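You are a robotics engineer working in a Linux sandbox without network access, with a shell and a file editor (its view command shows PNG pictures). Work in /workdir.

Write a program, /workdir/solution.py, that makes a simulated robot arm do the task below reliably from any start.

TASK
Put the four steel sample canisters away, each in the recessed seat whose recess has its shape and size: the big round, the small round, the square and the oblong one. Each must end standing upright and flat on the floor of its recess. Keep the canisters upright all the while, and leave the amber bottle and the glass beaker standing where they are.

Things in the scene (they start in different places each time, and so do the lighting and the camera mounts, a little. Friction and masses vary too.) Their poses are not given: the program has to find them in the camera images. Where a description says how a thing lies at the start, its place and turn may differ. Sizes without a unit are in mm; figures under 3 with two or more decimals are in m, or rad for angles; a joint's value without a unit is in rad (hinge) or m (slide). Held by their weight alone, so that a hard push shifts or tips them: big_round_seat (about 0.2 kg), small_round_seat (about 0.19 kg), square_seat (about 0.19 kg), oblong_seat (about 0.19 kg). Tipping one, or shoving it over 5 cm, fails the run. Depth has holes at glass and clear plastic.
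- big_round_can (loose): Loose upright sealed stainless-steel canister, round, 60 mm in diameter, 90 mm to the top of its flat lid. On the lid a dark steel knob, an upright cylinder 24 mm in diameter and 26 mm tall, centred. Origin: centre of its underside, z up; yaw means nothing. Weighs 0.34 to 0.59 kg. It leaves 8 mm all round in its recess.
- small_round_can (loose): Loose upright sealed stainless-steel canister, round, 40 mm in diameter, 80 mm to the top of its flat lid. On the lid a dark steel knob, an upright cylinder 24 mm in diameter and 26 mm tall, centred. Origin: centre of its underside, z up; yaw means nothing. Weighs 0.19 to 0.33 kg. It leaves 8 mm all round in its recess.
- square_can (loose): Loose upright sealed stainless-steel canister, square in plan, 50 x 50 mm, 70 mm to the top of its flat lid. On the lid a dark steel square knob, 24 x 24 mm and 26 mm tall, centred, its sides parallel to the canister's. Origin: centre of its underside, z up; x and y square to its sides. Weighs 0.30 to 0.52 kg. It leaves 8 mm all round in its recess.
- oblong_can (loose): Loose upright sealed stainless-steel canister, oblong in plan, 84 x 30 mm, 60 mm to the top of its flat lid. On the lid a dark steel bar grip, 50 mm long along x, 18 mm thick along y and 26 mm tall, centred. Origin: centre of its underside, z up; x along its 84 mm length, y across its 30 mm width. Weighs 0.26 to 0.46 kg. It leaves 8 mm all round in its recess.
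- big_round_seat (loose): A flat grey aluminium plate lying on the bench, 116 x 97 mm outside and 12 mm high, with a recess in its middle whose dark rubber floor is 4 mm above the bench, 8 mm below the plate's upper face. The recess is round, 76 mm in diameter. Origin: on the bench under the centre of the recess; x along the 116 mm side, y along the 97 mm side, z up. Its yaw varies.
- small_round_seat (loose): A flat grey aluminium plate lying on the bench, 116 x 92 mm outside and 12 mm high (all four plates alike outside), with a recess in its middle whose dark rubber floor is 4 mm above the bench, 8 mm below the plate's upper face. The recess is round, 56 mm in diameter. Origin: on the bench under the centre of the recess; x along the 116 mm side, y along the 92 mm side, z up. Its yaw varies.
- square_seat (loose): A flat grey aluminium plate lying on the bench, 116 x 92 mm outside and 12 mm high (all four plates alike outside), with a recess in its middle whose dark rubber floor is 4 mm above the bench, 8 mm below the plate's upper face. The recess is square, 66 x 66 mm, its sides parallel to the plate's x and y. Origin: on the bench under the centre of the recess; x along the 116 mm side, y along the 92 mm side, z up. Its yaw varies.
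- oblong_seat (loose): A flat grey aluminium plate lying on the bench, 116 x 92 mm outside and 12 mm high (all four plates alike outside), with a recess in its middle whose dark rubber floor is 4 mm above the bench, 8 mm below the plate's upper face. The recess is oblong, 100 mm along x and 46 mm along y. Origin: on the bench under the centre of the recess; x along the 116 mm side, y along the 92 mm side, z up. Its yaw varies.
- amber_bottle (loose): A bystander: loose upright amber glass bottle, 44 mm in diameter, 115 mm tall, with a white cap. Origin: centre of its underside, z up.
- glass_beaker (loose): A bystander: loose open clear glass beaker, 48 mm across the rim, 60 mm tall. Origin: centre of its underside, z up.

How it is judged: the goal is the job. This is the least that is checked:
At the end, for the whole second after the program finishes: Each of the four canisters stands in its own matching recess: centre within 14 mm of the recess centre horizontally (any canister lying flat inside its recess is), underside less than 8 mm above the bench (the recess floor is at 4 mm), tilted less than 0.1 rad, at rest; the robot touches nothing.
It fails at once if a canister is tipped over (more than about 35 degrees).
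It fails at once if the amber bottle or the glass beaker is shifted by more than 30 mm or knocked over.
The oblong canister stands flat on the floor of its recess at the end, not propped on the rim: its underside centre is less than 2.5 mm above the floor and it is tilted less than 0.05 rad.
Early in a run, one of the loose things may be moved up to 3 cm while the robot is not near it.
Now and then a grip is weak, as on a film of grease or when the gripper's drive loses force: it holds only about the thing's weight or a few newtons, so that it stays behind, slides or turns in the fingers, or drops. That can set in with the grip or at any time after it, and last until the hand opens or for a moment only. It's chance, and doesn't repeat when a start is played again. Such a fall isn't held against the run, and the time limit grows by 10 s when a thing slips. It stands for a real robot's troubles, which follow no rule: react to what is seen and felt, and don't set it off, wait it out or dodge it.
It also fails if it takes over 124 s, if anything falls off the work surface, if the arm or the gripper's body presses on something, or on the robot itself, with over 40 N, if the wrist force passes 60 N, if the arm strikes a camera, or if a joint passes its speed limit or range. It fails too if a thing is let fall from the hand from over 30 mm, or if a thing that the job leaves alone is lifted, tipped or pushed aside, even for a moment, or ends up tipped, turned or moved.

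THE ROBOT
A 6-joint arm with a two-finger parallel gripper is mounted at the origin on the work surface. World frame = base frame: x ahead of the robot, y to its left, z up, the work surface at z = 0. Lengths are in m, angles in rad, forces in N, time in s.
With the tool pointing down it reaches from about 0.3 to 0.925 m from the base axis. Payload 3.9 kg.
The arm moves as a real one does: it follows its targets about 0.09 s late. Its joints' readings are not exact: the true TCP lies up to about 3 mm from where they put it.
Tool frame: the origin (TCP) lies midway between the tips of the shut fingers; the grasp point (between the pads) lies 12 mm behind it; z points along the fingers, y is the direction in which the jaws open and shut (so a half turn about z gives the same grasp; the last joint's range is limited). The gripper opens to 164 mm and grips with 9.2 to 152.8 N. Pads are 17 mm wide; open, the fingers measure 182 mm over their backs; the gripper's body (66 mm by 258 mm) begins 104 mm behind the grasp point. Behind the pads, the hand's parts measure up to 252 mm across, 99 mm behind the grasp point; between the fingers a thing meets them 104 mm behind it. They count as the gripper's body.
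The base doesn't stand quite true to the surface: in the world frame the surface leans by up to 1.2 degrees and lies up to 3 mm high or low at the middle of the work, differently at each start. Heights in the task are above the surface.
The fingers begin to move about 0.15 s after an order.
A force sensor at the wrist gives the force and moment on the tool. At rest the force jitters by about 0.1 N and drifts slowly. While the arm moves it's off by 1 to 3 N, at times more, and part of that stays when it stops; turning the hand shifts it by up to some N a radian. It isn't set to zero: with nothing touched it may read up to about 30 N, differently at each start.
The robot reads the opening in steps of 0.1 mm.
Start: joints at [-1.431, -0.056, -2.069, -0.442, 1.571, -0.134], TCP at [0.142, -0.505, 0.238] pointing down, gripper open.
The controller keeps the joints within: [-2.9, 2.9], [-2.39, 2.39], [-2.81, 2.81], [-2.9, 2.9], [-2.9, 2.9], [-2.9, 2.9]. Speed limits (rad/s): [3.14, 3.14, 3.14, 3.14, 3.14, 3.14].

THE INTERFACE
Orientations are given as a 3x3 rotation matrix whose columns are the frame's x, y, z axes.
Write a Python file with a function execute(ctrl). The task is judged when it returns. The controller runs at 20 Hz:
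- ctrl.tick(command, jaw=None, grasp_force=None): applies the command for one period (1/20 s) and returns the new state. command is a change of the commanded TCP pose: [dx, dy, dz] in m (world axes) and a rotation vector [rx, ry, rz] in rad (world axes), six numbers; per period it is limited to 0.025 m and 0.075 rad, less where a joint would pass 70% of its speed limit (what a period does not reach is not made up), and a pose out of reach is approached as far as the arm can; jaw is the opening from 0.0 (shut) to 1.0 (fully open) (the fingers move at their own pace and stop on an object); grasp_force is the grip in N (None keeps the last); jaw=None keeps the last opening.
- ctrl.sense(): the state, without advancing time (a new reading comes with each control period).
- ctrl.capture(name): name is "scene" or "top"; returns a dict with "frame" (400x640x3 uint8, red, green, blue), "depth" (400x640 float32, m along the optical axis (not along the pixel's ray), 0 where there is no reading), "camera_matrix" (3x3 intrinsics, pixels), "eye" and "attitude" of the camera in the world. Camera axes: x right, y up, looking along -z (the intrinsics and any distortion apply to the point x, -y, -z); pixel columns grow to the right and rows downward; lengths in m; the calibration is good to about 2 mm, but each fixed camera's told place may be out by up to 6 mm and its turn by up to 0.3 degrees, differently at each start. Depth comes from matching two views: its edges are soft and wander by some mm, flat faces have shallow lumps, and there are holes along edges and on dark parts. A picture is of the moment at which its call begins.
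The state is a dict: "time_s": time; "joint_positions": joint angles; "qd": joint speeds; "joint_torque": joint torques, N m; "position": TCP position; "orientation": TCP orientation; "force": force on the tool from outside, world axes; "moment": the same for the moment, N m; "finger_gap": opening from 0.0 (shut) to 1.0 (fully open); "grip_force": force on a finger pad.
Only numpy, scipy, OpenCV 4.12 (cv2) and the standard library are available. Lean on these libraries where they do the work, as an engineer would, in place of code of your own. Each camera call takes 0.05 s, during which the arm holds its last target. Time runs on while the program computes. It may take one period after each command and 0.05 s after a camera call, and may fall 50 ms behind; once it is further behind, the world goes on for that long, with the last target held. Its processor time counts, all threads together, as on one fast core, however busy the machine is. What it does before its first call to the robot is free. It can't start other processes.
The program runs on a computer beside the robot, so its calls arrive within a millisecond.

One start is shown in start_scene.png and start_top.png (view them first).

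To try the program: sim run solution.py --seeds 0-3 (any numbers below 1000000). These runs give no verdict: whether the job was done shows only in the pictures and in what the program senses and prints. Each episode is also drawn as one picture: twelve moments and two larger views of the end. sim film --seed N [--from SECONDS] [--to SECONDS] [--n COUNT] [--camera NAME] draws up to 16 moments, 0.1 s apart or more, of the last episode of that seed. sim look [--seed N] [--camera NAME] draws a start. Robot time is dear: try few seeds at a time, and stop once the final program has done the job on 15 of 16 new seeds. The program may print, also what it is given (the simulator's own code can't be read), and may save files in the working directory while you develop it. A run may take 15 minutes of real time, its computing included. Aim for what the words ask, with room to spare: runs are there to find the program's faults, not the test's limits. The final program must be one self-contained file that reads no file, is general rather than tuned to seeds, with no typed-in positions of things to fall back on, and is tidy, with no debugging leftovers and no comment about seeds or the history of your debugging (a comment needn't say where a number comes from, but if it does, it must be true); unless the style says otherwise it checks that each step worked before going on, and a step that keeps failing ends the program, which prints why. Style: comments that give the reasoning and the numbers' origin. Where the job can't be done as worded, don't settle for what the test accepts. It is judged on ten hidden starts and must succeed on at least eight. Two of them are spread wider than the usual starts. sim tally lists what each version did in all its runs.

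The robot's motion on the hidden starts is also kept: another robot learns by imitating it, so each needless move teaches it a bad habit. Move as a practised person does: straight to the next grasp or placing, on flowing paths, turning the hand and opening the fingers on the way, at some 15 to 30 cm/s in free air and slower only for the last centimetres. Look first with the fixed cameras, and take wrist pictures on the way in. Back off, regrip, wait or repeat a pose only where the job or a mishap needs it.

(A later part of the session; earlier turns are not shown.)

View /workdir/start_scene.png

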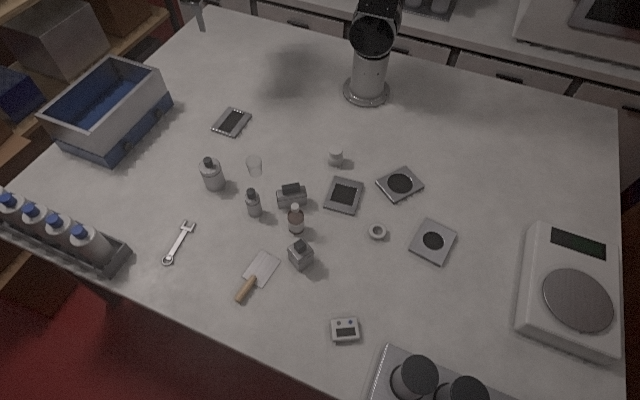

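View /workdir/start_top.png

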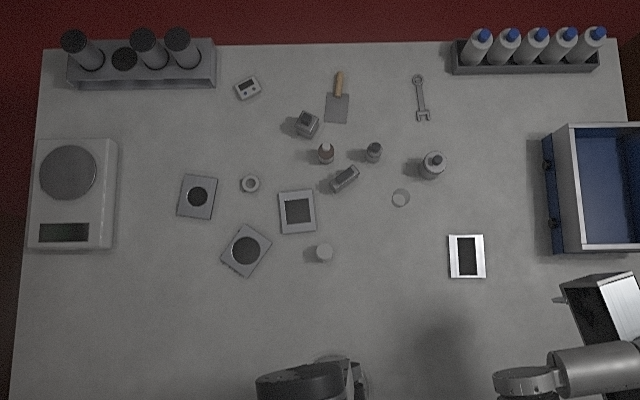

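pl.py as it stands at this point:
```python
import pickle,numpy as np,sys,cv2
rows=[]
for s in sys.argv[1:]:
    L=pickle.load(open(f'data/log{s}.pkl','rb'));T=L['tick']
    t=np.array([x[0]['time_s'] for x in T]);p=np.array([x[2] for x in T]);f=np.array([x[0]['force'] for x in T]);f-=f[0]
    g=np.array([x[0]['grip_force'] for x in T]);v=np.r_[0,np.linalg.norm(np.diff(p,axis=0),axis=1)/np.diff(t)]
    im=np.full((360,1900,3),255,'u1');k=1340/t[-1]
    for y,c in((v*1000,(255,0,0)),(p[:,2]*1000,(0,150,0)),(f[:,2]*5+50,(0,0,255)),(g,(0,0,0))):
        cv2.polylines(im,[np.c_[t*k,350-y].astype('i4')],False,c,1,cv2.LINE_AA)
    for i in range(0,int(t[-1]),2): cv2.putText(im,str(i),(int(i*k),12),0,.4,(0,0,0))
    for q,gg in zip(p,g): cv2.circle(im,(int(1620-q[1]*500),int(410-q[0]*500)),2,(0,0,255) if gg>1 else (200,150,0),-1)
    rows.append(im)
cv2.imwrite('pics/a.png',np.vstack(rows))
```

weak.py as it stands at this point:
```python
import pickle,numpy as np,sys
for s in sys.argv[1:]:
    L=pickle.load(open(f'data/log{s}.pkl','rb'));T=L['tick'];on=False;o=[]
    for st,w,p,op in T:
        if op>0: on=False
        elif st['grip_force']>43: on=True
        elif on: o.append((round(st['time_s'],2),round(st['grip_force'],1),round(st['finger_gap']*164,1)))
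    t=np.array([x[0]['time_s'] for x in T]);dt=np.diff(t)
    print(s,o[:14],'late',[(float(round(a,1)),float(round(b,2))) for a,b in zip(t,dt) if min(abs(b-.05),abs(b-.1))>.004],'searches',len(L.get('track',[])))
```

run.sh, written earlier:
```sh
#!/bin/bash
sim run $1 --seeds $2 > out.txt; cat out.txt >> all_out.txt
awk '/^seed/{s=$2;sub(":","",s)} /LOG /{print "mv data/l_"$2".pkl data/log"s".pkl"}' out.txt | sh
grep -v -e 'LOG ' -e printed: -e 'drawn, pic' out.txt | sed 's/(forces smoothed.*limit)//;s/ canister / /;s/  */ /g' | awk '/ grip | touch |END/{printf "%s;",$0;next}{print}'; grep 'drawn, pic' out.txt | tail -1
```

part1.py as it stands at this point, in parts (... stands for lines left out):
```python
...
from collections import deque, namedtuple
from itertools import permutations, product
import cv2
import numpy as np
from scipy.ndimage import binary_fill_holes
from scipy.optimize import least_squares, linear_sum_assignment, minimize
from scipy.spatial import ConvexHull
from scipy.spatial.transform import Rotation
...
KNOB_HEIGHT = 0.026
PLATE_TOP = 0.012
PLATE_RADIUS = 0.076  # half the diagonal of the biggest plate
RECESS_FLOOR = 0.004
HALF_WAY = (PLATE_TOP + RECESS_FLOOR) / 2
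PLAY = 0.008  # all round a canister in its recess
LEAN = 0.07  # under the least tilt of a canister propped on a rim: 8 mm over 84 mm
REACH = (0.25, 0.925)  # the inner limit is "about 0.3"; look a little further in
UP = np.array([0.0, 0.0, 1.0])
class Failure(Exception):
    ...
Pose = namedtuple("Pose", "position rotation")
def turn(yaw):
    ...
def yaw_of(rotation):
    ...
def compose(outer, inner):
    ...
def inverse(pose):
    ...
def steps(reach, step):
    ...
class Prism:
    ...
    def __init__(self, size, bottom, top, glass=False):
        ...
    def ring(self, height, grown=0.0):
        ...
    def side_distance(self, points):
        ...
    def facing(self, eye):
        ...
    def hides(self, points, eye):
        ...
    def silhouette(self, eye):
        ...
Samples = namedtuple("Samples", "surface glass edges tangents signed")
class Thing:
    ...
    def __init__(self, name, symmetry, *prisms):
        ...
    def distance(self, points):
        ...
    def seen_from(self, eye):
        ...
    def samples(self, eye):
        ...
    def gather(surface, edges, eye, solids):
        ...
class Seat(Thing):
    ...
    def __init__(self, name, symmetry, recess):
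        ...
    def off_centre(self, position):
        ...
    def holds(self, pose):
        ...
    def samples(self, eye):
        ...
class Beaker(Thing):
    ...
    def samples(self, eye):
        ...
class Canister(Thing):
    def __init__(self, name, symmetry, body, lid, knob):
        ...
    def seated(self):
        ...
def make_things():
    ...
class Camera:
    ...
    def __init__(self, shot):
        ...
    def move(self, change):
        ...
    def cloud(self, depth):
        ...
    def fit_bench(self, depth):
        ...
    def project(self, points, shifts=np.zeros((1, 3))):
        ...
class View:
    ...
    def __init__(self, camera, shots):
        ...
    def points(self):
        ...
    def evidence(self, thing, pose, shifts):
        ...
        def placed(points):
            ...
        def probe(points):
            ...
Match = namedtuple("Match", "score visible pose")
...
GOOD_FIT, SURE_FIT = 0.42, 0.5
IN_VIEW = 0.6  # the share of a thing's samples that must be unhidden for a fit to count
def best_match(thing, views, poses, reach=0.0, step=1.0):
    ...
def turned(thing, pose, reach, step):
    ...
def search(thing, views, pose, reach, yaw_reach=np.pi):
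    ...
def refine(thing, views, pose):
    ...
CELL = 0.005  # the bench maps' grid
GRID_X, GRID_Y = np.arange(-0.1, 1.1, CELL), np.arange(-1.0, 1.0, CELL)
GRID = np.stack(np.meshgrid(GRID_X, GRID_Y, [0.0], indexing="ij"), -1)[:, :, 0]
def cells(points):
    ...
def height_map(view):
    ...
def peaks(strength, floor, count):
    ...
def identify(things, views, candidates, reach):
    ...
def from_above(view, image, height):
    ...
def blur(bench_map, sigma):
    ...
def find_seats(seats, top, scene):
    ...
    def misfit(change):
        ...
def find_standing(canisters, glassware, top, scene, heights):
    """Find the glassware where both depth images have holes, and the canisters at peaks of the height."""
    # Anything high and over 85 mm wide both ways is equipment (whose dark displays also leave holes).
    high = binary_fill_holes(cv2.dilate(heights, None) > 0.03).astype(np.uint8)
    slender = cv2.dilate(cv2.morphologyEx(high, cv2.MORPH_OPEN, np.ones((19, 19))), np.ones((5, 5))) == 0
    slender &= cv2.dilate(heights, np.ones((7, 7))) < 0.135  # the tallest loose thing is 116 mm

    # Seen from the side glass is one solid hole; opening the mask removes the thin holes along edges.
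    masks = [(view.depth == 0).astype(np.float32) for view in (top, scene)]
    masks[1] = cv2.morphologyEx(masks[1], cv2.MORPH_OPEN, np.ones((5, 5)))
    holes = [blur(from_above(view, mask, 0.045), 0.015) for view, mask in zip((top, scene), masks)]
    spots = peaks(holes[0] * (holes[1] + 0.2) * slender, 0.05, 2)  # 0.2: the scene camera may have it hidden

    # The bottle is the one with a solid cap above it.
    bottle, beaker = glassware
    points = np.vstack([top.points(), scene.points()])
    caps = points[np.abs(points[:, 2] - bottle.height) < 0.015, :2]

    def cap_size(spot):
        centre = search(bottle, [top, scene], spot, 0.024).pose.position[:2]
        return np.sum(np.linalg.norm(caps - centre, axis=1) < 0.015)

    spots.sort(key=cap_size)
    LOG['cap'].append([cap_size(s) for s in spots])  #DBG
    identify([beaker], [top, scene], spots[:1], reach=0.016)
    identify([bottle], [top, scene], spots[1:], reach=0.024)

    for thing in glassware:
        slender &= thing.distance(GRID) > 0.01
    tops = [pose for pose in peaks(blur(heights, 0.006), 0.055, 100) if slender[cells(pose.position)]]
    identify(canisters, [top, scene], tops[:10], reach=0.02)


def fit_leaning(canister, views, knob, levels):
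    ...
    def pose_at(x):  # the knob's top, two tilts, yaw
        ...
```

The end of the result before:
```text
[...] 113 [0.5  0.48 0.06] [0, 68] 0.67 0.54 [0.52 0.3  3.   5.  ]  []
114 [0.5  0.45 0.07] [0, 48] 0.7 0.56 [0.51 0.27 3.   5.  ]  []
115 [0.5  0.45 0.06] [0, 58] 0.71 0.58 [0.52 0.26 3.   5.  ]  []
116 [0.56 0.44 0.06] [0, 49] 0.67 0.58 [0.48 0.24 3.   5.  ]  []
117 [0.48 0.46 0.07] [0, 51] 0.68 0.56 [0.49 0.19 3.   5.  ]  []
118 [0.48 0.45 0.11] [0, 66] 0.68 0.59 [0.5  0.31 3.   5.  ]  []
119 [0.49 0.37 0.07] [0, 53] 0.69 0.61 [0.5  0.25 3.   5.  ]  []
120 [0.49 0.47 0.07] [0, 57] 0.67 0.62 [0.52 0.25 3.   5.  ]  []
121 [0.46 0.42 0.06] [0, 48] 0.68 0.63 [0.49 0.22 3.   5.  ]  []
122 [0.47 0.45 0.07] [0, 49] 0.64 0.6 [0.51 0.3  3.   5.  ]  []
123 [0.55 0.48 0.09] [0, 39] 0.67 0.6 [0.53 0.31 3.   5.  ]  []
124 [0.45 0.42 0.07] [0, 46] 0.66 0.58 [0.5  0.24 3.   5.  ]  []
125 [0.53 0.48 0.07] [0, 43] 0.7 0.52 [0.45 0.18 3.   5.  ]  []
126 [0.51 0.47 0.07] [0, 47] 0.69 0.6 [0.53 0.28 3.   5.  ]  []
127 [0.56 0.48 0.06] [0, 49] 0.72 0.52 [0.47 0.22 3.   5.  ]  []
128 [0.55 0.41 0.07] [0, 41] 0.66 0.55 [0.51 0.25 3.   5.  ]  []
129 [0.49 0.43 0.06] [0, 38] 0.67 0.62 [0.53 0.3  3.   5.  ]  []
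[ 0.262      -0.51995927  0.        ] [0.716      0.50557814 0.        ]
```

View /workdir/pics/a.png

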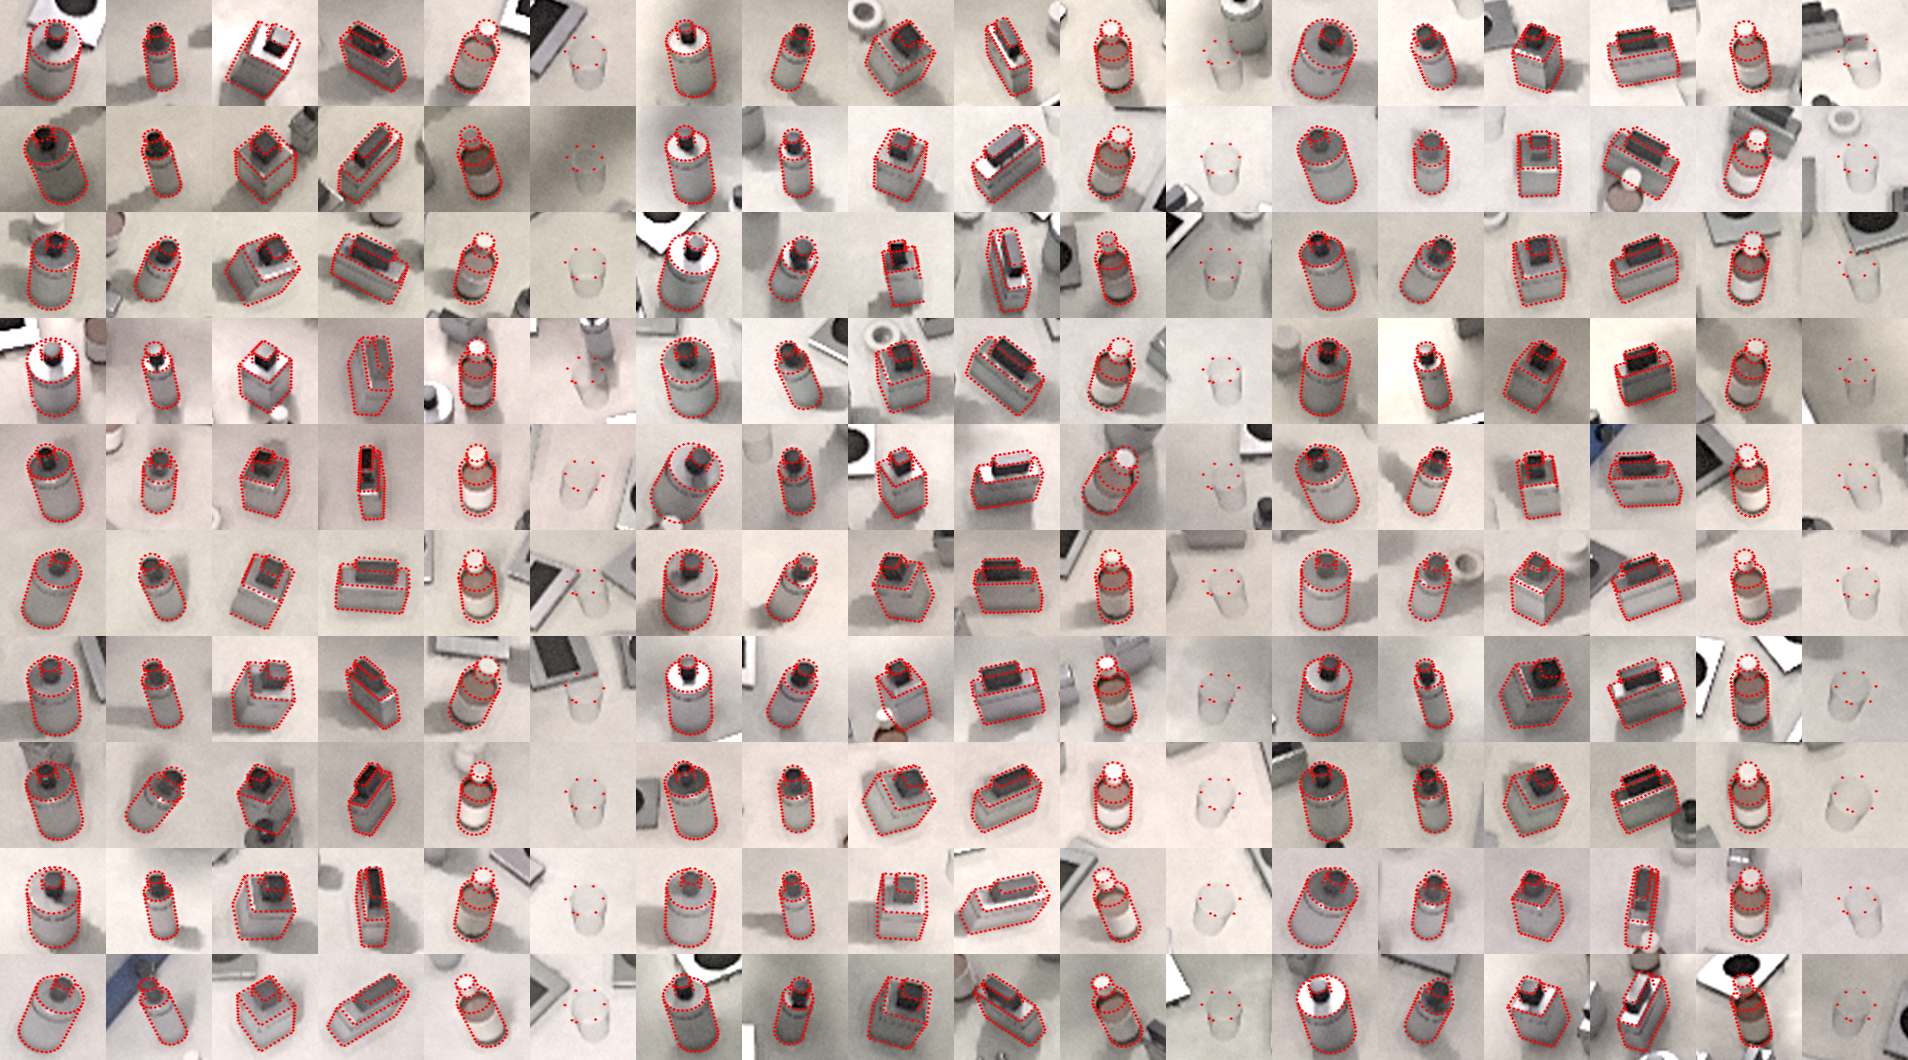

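```bash
cd /workdir; sed -i 's/tops\[:10\], reach=0.02)/tops[:10], reach=0.024)/' part1.py; cat part1.py part2.py part3.py | grep -v '#DBG' > solution.py; wc solution.py; awk 'length>120{print FILENAME":"NR": "length}' solution.py; sed -n '/the job$/,$p' solution.py
```

```bash
cd /workdir; . ./mk.sh; mk x; ./run.sh dev.py 104-109; python3 pl.py 104 105 108 109; python3 weak.py $(seq 104 109)
```

View /workdir/pics/a.png

```text
 1200  7274 61972 solution.py
solution.py:566: 122
# ---------------------------------------------------------------- the job

TIP_ABOVE_LID = 0.003  # the pads then cover nearly all of the 26 mm knob
JAW_ROOM = 0.012  # between each open pad and the knob
# Landing at 0.025 m/s was measured to peak near 35 N: safe for a chance meeting with the rim, while the
# floor, which is met every time, is met at half that speed.
RIM_SPEED, FLOOR_SPEED = 0.025, 0.012
NEAR_SPEED = 0.07  # for the last centimetres, where nothing should be touched yet
BUMP_FORCE = 15.0  # well above the sensor's error in fast motion plus the weight of a canister
LOOK_HEIGHT = 0.18  # with the TCP this high the cameras see under the hand
LOOK_EVERY = 8  # periods between pictures on the move
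ATTEMPTS = 5


class Mishap(Exception):
    """A step went wrong in a way that looking again and regripping can mend."""


class SetDown(Mishap):
    """A canister was stood on the bench in good time; the open fingers are still round its knob."""


class Job:
    def __init__(self, ctrl):
        self.bench = Bench(ctrl)
        self.arm = Arm(ctrl, self.bench.calibration)
        self.held = None  # the canister in the hand
        self.grip = None  # its pose in the hand frame
        self.grip_sightings = 0
        self.weak_periods = 0  # for how long this grip has been felt to be weak
        self.has_slid = False
        self.remeasured = False  # grip and seat have been measured again after a mishap
        self.unchecked = deque()  # (thing, view) pairs still to be compared, one per period

    def run(self):
        for _ in range(ATTEMPTS):
            for canister in self.shortest_order(self.unseated()):
                self.put_away(canister)
            self.inspect()
            if not self.unseated():
                return
        raise Failure(f"the {self.unseated()[0].name} does not stay in its seat")

    def put_away(self, canister):
        for _ in range(ATTEMPTS):
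            try:
                if self.held is None:
                    self.pick(canister)
                self.place(canister)
                return
            except Mishap as mishap:
                print(f"{canister.name}: {mishap}")
                if isinstance(mishap, SetDown):
                    continue
                # Sight alone can miss a slight lean, so a canister is only left as it fell if it both
                # left the hand over the middle of its recess and is seen there.
                left_at = canister.pose.position
                self.recover(canister)
                off_centre = max(map(canister.seat.off_centre, (left_at, canister.pose.position)))
                if self.held is None and canister.seated and off_centre < PLAY - 0.002:
                    return
        raise Failure(f"the {canister.name} is still not seated after {ATTEMPTS} attempts")

    def unseated(self):
        return [canister for canister in self.bench.canisters if not canister.seated]

    def shortest_order(self, canisters):
        """The order with the least empty-handed travel (the carrying is the same in any order)."""
        def travel(order):
            starts = [self.arm.pose] + [canister.seat.pose for canister in order]
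            return sum(np.linalg.norm(c.pose.position - start.position) for c, start in zip(order, starts))

        return list(min(permutations(canisters), key=travel))

    # ---- looking

    def look(self, name, *passing):
        """Take a picture, on the move if two waypoints are given."""
        shot = self.arm.capture(name, *(passing or [self.arm.target] * 2))
        return View(self.bench.cameras[name], [shot])

    def check_all(self, view, target):
        """Queue the loose things to be checked against a picture, the target first."""
        done = [canister for canister in self.bench.canisters if canister.seated]
        skipped = [target, self.held, *done, *(canister.seat for canister in done)]
        others = [thing for thing in self.bench.standing + self.bench.seats if thing not in skipped]
        self.unchecked = deque((thing, view) for thing in [target, *others] if thing is not None)

    def see_held(self, view, reach, pitch=0.0):
        """Fits of the canister in the hand, swung by pitch about the jaws' axis: at the height it is thought
        to hang at, and at whatever height fits best."""
        swing = Pose(np.zeros(3), Rotation.from_rotvec([0, pitch, 0]).as_matrix())
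        position, rotation = compose(compose(self.arm.pose, swing), self.grip)
        matches = [best_match(self.held, [view], [Pose(position - drop * UP, rotation)], reach, 0.0015)
                   for drop in np.arange(0, KNOB_HEIGHT, 0.003)]
        return matches[0], max(matches, key=lambda match: match.score)

    def measure_grip(self, view):
        """Measure afresh how the canister hangs: first where, then whether it has clearly turned."""
        match = self.see_held(view, 0.024)[1]
        if match.score > GOOD_FIT:
            self.grip = compose(inverse(self.arm.pose), match.pose)
            swung = max((self.see_held(view, 0.012, pitch)[1] for pitch in steps(0.24, 0.06)),
                        key=lambda fit: fit.score)
            if swung.score > match.score + 0.02:
                self.grip = compose(inverse(self.arm.pose), swung.pose)

    def watch_load(self, view):
        """Update the grip from a picture; returns how much the canister's place in the hand has changed."""
        level, best = self.see_held(view, 0.006)
        change = np.zeros(3)
        if best.visible > 0.75 and best.score > SURE_FIT:
            if best.score > level.score + 0.1:
                self.has_slid = True
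                change = compose(inverse(self.arm.pose), best.pose).position - self.grip.position
            else:  # the jaws centre it across; along the pads, average the pictures with the first estimate
                self.grip_sightings += 1
                seen = compose(inverse(self.arm.pose), level.pose).position
                change[0] = (seen[0] - self.grip.position[0]) / (self.grip_sightings + 1)
        self.grip = Pose(self.grip.position + change, self.grip.rotation)
        return change

    # ---- planning

    def choose_yaw(self, waypoint, symmetry, near_yaw, shape, canister):
        """(cost, waypoint) for each way of turning the hand that gives the same result.  The cost is the
        turn in rad, plus penalties for coming close to things and for hiding the work from the camera."""
        options = np.tile(waypoint, (13 if symmetry == 0 else 5, 1))
        if symmetry == 0:
            options[:, 5] = near_yaw + steps(np.pi / 2, np.pi / 12)
        else:
            options[:, 5] += symmetry * (round((near_yaw - waypoint[5]) / symmetry) + steps(2, 1))
        costs = np.abs(options[:, 5] - near_yaw) + 100 * ~self.arm.can_wind_to(options)
        for margin, penalty in ((0.004, 10), (0.012, 3), (0.025, 1)):
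            costs += penalty * (touching_height(self.bench, options, shape, margin, [canister]) > waypoint[2] - 0.01)
        sight = self.bench.cameras["scene"].eye - waypoint[:3]
        costs += 0.6 * (np.abs(np.cos(options[:, 5] - np.arctan2(sight[1], sight[0]))) < 0.5)
        return list(zip(costs, options))

    def placing(self, canister, grip, near_yaw):
        """(cost, waypoint) at which a canister so gripped stands on the floor of its recess."""
        seat = canister.seat.pose
        home = Pose(seat.position + RECESS_FLOOR * UP, seat.rotation)
        nominal = to_waypoint(compose(home, inverse(grip)), near_yaw)
        shape = underside(canister.knob_width + 2 * JAW_ROOM)
        cost, chosen = min(self.choose_yaw(nominal, canister.symmetry, near_yaw, shape, canister),
                           key=lambda option: option[0])
        home = Pose(home.position, turn(chosen[5] - nominal[5]) @ home.rotation)
        return cost, to_waypoint(compose(home, inverse(grip)), chosen[5])

    def grasping(self, canister, grip):
        """The grasp waypoint that is cheapest together with the placing that follows it."""
        yaw = self.arm.target[5]
        options = self.choose_yaw(to_waypoint(compose(canister.pose, inverse(grip)), yaw), canister.symmetry,
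                                  yaw, underside(canister.knob_width + 2 * JAW_ROOM), canister)
        return min(options, key=lambda option: option[0] + self.placing(canister, grip, option[1][5])[0])[1]

    def plan_approach(self, canister, grip, leave_height):
        """Up off the last knob, over to the next, and down round it."""
        start, goal = self.arm.target, self.grasping(canister, grip)
        if np.all(np.abs(goal - start) < [0.008, 0.008, KNOB_HEIGHT, 0.1, 0.1, 0.1]):  # round the knob already
            return timed([start, goal], NEAR_SPEED)
        axis = np.r_[to_pose(goal).rotation[:, 2], 0, 0, 0]
        across = route(self.bench, raised(start, max(0, leave_height - start[2])),
                       goal + (KNOB_HEIGHT + HEADROOM) * axis, underside(self.arm.opening), [], height_cost=0)
        return timed([start, *across, goal], [FREE_SPEED] * len(across) + [NEAR_SPEED])

    def plan_carry(self, canister):
        """Up, gently so that a poor grip shows while the canister is low, and over to above the seat."""
        start, goal = self.arm.target, self.placing(canister, self.grip, self.arm.target[5])[1]
        above = raised(goal, PLATE_TOP - RECESS_FLOOR + HEADROOM)
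        across = route(self.bench, raised(start, max(0, above[2] - start[2])), above,
                       underside(canister.knob_width, canister, self.grip), [canister], height_cost=5)
        speed = NARROW_CARRY_SPEED if 2 * canister.prisms[0].half.min() < 0.045 else CARRY_SPEED
        return timed([start, *across], [0.1] + [speed] * (len(across) - 1))

    # ---- moving

    def travel(self, plan, target):
        """Follow plan() while watching the bench and the grip; plan afresh if something has been moved."""
        arm = self.arm
        path, since_look = deque(plan()), 0
        while path:
            since_look += 1
            if since_look >= LOOK_EVERY and len(path) > 3:
                since_look = 0
                view = self.look("scene", path.popleft(), path.popleft())
                self.bench.calibration.sight(view, arm.state, noise=0.001)  # measured scatter: about 0.6 mm
                self.check_all(view, target)
                if self.held is not None:
                    shift = to_pose(path[-1]).rotation @ self.watch_load(view)
                    path = deque(np.array(path) - np.r_[shift, 0, 0, 0])
            else:
                arm.step(path.popleft())
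            if max(np.hypot(*arm.push[:2]), arm.push[2]) > BUMP_FORCE:  # a pull is only a contact ending
                arm.halt()
                raise Mishap("ran into something")
            if self.held is not None:
                self.feel_grip()
                if self.grip_is_failing():
                    self.set_down_if_possible(self.held)
            if self.unchecked:
                thing, view = self.unchecked.popleft()
                if self.bench.track(thing, view) and (thing is target or self.is_in_the_way(thing, path)):
                    path = deque(plan())

    @staticmethod
    def is_in_the_way(thing, path):
        """Whether a standing thing is near enough to the rest of the path for the hand's load to reach it."""
        return (not isinstance(thing, Seat) and len(path) > 0
                and thing.distance(np.array(path)[None, :, :3]).min() < 0.06)

    def feel_grip(self):
        if self.arm.gap < self.held.knob_width - 0.004:
            self.let_go()
            raise Mishap("slipped out of the fingers")
        force = self.arm.state["grip_force"]
        self.has_slid |= force < 0.9 * GRIP_FORCE  # a sound grip reads steady to within a newton
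        self.weak_periods = self.weak_periods + 1 if force < 0.8 * GRIP_FORCE else 0

    def grip_is_failing(self):
        """The grip stays weak, or a third of the knob has slid out of the pads."""
        return self.weak_periods >= 2 or -self.grip.position[2] > self.held.lid + TIP_ABOVE_LID + KNOB_HEIGHT / 3

    def set_down_if_possible(self, canister):
        """Stand the canister on the bench, if there is room where the hand can stop."""
        arm = self.arm
        barely_moving = np.hypot(*(arm.target[:2] - arm.pose.position[:2])) < 0.02
        if barely_moving and self.bench.is_bare(arm.pose.position, canister):
            arm.halt()
        if self.bench.is_bare(arm.target[:3], canister):
            if compose(to_pose(arm.target), self.grip).position[2] > 0.0015:  # unless it has not yet lifted
                self.lower(0.0)
            self.release()
            canister.pose = Pose(canister.pose.position * [1, 1, 0], turn(yaw_of(canister.pose.rotation)))
            raise SetDown("the grip was failing, so it was set down to be gripped afresh")

    def let_go(self):
        """Order the fingers open and note where the canister is left."""
        canister, self.held = self.held, None
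        canister.pose, canister.sightings = compose(self.arm.pose, self.grip), {}
        self.arm.opening = canister.knob_width + 2 * JAW_ROOM

    def move_and_look(self, *waypoints):
        """Go through the waypoints and take a picture with each camera as the hand comes to rest."""
        for waypoint in [*timed([self.arm.target, *waypoints], FREE_SPEED), *[waypoints[-1]] * 5]:
            self.arm.step(waypoint)
        self.unchecked.clear()
        return [self.look(name) for name in ("top", "scene")]

    def pick(self, canister):
        arm = self.arm
        arm.opening = canister.knob_width + 2 * JAW_ROOM
        grip = Pose(-(canister.lid + TIP_ABOVE_LID) * UP, np.eye(3))
        leave_height = touching_height(self.bench, arm.target[None], underside(arm.opening), 0.005, [])[0] + HEADROOM
        self.travel(lambda: self.plan_approach(canister, grip, leave_height), canister)
        for _ in range(6):  # the rest of the smoothing and the arm's lag pass in the fingers' 0.15 s delay
            arm.step()
            if arm.push[2] > BUMP_FORCE / 2:
                arm.halt()
                raise Mishap("the fingers came down on it")
        arm.opening = 0.0
        self.check_all(self.look("top"), canister.seat)
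        for _ in range(25):
            gap = arm.gap
            arm.step()
            if abs(arm.gap - gap) < 0.0003 and arm.gap < canister.knob_width + JAW_ROOM:
                break  # the fingers have set off and have stopped again
        if abs(arm.gap - canister.knob_width) > 0.003:
            gap = arm.gap
            self.open_fingers(max(gap, canister.knob_width))
            raise Mishap(f"the fingers stopped at {1000 * gap:.1f} mm, not squarely on the knob")
        self.held, self.grip = canister, grip
        self.grip_sightings, self.weak_periods, self.has_slid, self.remeasured = 0, 0, False, False
        self.unchecked = deque(pair for pair in self.unchecked if pair[0] is not canister)

    def lower(self, floor):
        """Go down until the wrist feels support, expected with the canister's underside at the given height."""
        arm = self.arm
        while not arm.supported:
            height = compose(to_pose(arm.target), self.grip).position[2] - floor
            if height < -0.012:
                self.let_go()
                raise Mishap("nothing was felt under it")
            # Be slow from 6 mm above the rim, or from a knob's height if it may hang lower than is known.
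            slow_from = KNOB_HEIGHT if self.has_slid else 0.014
            speed = np.select([height < 0.003, height < slow_from, height < 0.04],
                              [FLOOR_SPEED, RIM_SPEED, NEAR_SPEED], VERTICAL_SPEED)
            arm.step(raised(arm.target, -speed * PERIOD))
            self.feel_grip()
        arm.halt()

    def place(self, canister):
        self.travel(lambda: self.plan_carry(canister), canister.seat)
        self.lower(RECESS_FLOOR)
        # Sound landings were measured within 2 mm of the floor's height; the rim is 8 mm higher.
        landed_high = self.arm.pose.position[2] - canister.lid - TIP_ABOVE_LID > HALF_WAY
        if landed_high:  # it is on the rim, where it must not be let go, unless it has slid in the fingers
            match = self.see_held(self.look("scene"), 0.024)[1]
            centred = match.score > GOOD_FIT and canister.seat.off_centre(match.pose.position) < PLAY - 0.003
            # Being centred is enough once the seat too has been measured again; before, it must also look low.
            if not (centred and (self.remeasured or match.pose.position[2] < HALF_WAY)):
                raise Mishap("came down on the rim")
        self.release()
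        if landed_high:
            raise Mishap("it had slid in the fingers, so its seating needs a look")

    def release(self):
        width = self.held.knob_width
        self.let_go()
        self.open_fingers(width)

    def open_fingers(self, width):
        """Open the fingers round something of this width, and wait until they have come off it."""
        self.arm.opening = width + 2 * JAW_ROOM
        self.check_all(self.look("top"), None)  # during the fingers' delay
        for _ in range(40):
            self.arm.step()
            if self.arm.gap > width + 0.003:
                return
        raise Failure("the fingers do not open")

    def recover(self, canister):
        """Rise until the cameras see under the hand, and find out how things stand."""
        if self.held is None:
            self.relocate(canister)
            return
        scene = self.move_and_look(raised(self.arm.target, 0.07))[1]
        self.measure_grip(scene)
        seat = canister.seat
        match = refine(seat, [scene], search(seat, [scene], seat.pose, 0.036, 0.3).pose)
        if match.score > SURE_FIT:
            seat.pose, seat.sightings = match.pose, {scene.camera: match}
            self.remeasured = True

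    def relocate(self, canister):
        """Find a canister afresh: from above it, or if the arm hides it, from one side and then the other."""
        above = raised(self.arm.target, max(0, LOOK_HEIGHT - self.arm.target[2]))
        for swing in (0, 0.35, -0.35):  # about the base
            aside = np.r_[turn(swing) @ above[:3], 0, 0, above[5] + swing]
            if self.bench.find_again(canister, self.move_and_look(above, aside)):
                return
        raise Failure(f"the {canister.name} is not standing anywhere near where it was lost")

    def inspect(self):
        """Lift the hand clear and check the canisters by sight.  Any that the arm hides were felt to land."""
        views = self.move_and_look(raised(self.arm.target, max(0, LOOK_HEIGHT - self.arm.target[2])))
        for canister in self.bench.canisters:
            clear = [view for view in views if best_match(canister, [view], [canister.pose]).visible > 0.8]
            if clear:
                match = refine(canister, clear, search(canister, clear, canister.pose, 0.012, 0.2).pose)
                if match.score < GOOD_FIT or not canister.seat.holds(match.pose):
                    self.relocate(canister)


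def execute(ctrl):
    try:
        Job(ctrl).run()
        print("All four canisters are seated.")
    except Failure as failure:
        print(f"Stopped: {failure}")
```

```text
seed 104: ran (28.71 s, 0.71 s of it while the program computed)
 peaks : {'wrist_N': 23.3, 'joint_speed': 0.5}
 3.98 grip small round 23.2 40.0 [-0.3 0.1 1.5]; 4.78 MOVED square seat [ -6.5 -21. 0. ] 0.0 0.38 0.81 1.0
 7.68 touch 4.5 [-0. -1. 5.] -0.6 SLID; 10.58 grip big round 23.2 40.0 [ 0.5 -0.2 0.3]; 14.33 touch 5.1 [-1. 0. 7.] -1.9 ; 18.13 grip oblong 17.8 39.4 [0.1 0.8 0.8]; 20.43 touch 4.8 [-4. -1. 9.] 0.7 ; 22.78 grip square 23.8 40.0 [0.3 0.4 0.1]; 25.33 touch 9.5 [-9. -6. 22.] 2.4 SLID; held 0.6981669305597694 0.9809523809523809 [0.00175337 0.00009014 0.00361076]
 square canister: it had slid in the fingers, so its seating needs a look
 at 25.68
 fit [0.533 0.323 0.101] 0.58 [0.5276 0.3243 0.004 ] 0.58 [ 0.528 0.324 0.1 0.011 -0.003 -0.071] 0.83
 END small round [-1.2 -3.5 4.5] 0.61 2 -0.0; END square [2.4 0.2 4. ] 0.76 1 -2.0; END oblong [-0.9 -1.5 4.8] 0.61 2 -1.7; All four canisters are seated.
seed 105: ran (33.13 s, 0.63 s of it while the program computed)
 peaks : {'wrist_N': 22.86, 'joint_speed': 0.27}
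 4.83 grip square 23.8 39.9 [-0.3 0.2 2.7]; 4.88 MOVED square seat [ -5. -16. 0.] -0.02 0.19 0.78 1.0
 8.13 touch 4.3 [-8. 5. 21.] 0.0 ; 10.83 grip big round 23.2 40.0 [ 0.5 -0.4 0.2]; 15.98 touch 4.1 [-1. 0. 6.] -0.3 ; 18.63 grip oblong 17.8 39.8 [0.4 0.1 0.5]; 22.43 touch 3.8 [-9. 1. 16.] 0.4 ; 25.13 grip small round 23.2 40.0 [ 0.2 -0.1 0.3]; 30.53 touch 3.5 [-2. 2. 8.] 0.2 ; END big round [0.9 1.2 4.1] 0.63 2 0.0; END small round [ 0.3 -1.1 3.5] 0.65 1 0.0; END square [ 1.1 -1.8 4.3] 0.59 2 4.6; END oblong [ 0.5 -0.4 3.8] 0.61 2 -0.9; All four canisters are seated.
seed 106: ran (37.13 s, 0.63 s of it while the program computed)
 peaks : {'wrist_N': 13.94, 'joint_speed': 0.52}
 5.78 grip square 23.9 39.6 [ 0.1 -0.1 0.6]; 5.83 MOVED square seat [ 6.5 -25. 0. ] -0.02 0.23 0.78 1.0
 9.98 touch 4.9 [-6. -0. 14.] -1.0 ; 13.38 grip small round 23.3 39.7 [ 0.1 0.2 -0.2]; 18.33 touch 4.6 [-1. 1. 6.] -0.4 ; 22.03 grip oblong 17.8 39.3 [-0.3 -0.7 1.7]; 27.03 touch 4.6 [-3. 2. 12.] 1.5 ; 30.43 grip big round 23.2 40.0 [-0.5 -0.4 1.4]; 34.58 touch 4.3 [-2. -0. 7.] -0.5 ; END big round [-1. -3.1 4.3] 0.62 1 0.0; END small round [-2.4 -1.2 4.6] 0.64 2 -0.0; END square [-0.2 -3.4 4.9] 0.62 2 -4.6; END oblong [-2.9 -1.6 4.6] 0.67 2 -0.0; All four canisters are seated.
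seed 107: ran (30.35 s, 0.55 s of it while the program computed)
 peaks : {'wrist_N': 14.97, 'joint_speed': 0.25}
 3.0 grip square 24.7 37.8 [0.4 0. 0.7]; 3.75 MOVED big round seat [ 1.5 -23. 0. ] 0.0 0.31 0.8 1.0
 6.5 touch 4.8 [-4. 0. 12.] 1.7 ; 9.25 grip oblong 17.8 39.9 [ 0.1 -0.1 0.3]; 13.45 touch 4.4 [-7. 1. 14.] 1.6 ; 17.2 grip small round 23.2 40.0 [-0.1 -0. 0.8]; 20.7 touch 4.8 [-2. -1. 9.] 0.2 ; 23.1 grip big round 23.2 40.0 [ 0.3 -0. 0.5]; 27.8 touch 4.0 [-1. 2. 8.] 1.8 ; END big round [-1.1 -3.8 4. ] 0.64 1 0.0; END small round [-2.8 -1. 4.8] 0.59 2 -0.0; END square [-2.9 -1.2 4.8] 0.57 2 0.9; END oblong [-0.1 -2.4 4.4] 0.63 2 0.0; All four canisters are seated.
seed 108: ran (26.73 s, 0.53 s of it while the program computed)
 peaks : {'wrist_N': 13.0, 'joint_speed': 0.28}
 3.38 grip big round 23.2 40.0 [-1. 0.1 0.8]; 3.88 MOVED small round [-22.5 -10. 0. ] 0.0 0.13 0.62 1.0
 5.58 touch 4.3 [0. 1. 6.] -0.8 ; 8.48 grip oblong 18.6 37.2 [-0.1 0.1 -0.2]; 11.03 touch 3.9 [-5. 1. 6.] 0.1 ; 13.53 grip square 24.4 38.1 [0. 0.1 0.3]; square canister: the grip was failing, so it was set down to be gripped afresh; at 13.98
 14.78 grip square 23.8 40.0 [ 0.3 -0.3 0.3]; 17.78 touch 4.4 [-2. -2. 7.] -0.1 ; 20.33 grip small round 23.2 40.0 [-0.1 0.1 0.3]; 24.13 touch 4.1 [-2. -0. 11.] 0.5 ; END big round [-1.8 -0.4 4.3] 0.58 2 -0.0; END small round [-2.1 -2.6 4.1] 0.61 1 -0.0; END square [4.8 1.9 4.4] 0.64 1 1.7; END oblong [-2.8 -2.2 3.9] 0.63 2 -5.7; All four canisters are seated.
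seed 109: ran (26.8 s, 0.7 s of it while the program computed)
 peaks : {'wrist_N': 10.98, 'joint_speed': 0.33}
 3.85 grip small round 23.2 40.0 [0.2 0. 0.8]; 4.65 MOVED square seat [27.5 5.5 0. ] -0.02 0.15 0.8 1.0
 6.3 touch 4.8 [-1. 2. 5.] 0.2 ; 9.7 grip square 23.8 39.7 [ 0.3 0.4 -0.4]; 11.9 touch 4.7 [-3. 1. 9.] -0.8 ; 14.3 grip big round 23.2 40.0 [ 0.2 -0.1 0. ]; 17.3 touch 5.1 [-4. 0. 11.] -0.7 ; 21.75 grip oblong 17.8 40.0 [-0.1 0.4 -0. ]; 24.1 touch 4.6 [-3. 0. 6.] 0.0 ; END big round [-1.5 -0.8 5.1] 0.59 2 -0.0; END small round [0.2 1. 4.8] 0.65 2 0.0; END square [ 1.3 -3.6 4.7] 0.6 2 2.0; END oblong [3.3 0.3 4.6] 0.58 1 0.0; All four canisters are seated.
6 run
seed 109 drawn, picture: /workdir/pics/film_92_109.png
104 [] late [(26.7, 0.23)] searches 28
105 [] late [] searches 28
106 [] late [] searches 37
107 [] late [] searches 60
108 [(13.73, 11.9, 23.9), (13.78, 9.9, 23.9)] late [] searches 18
109 [] late [] searches 43
```

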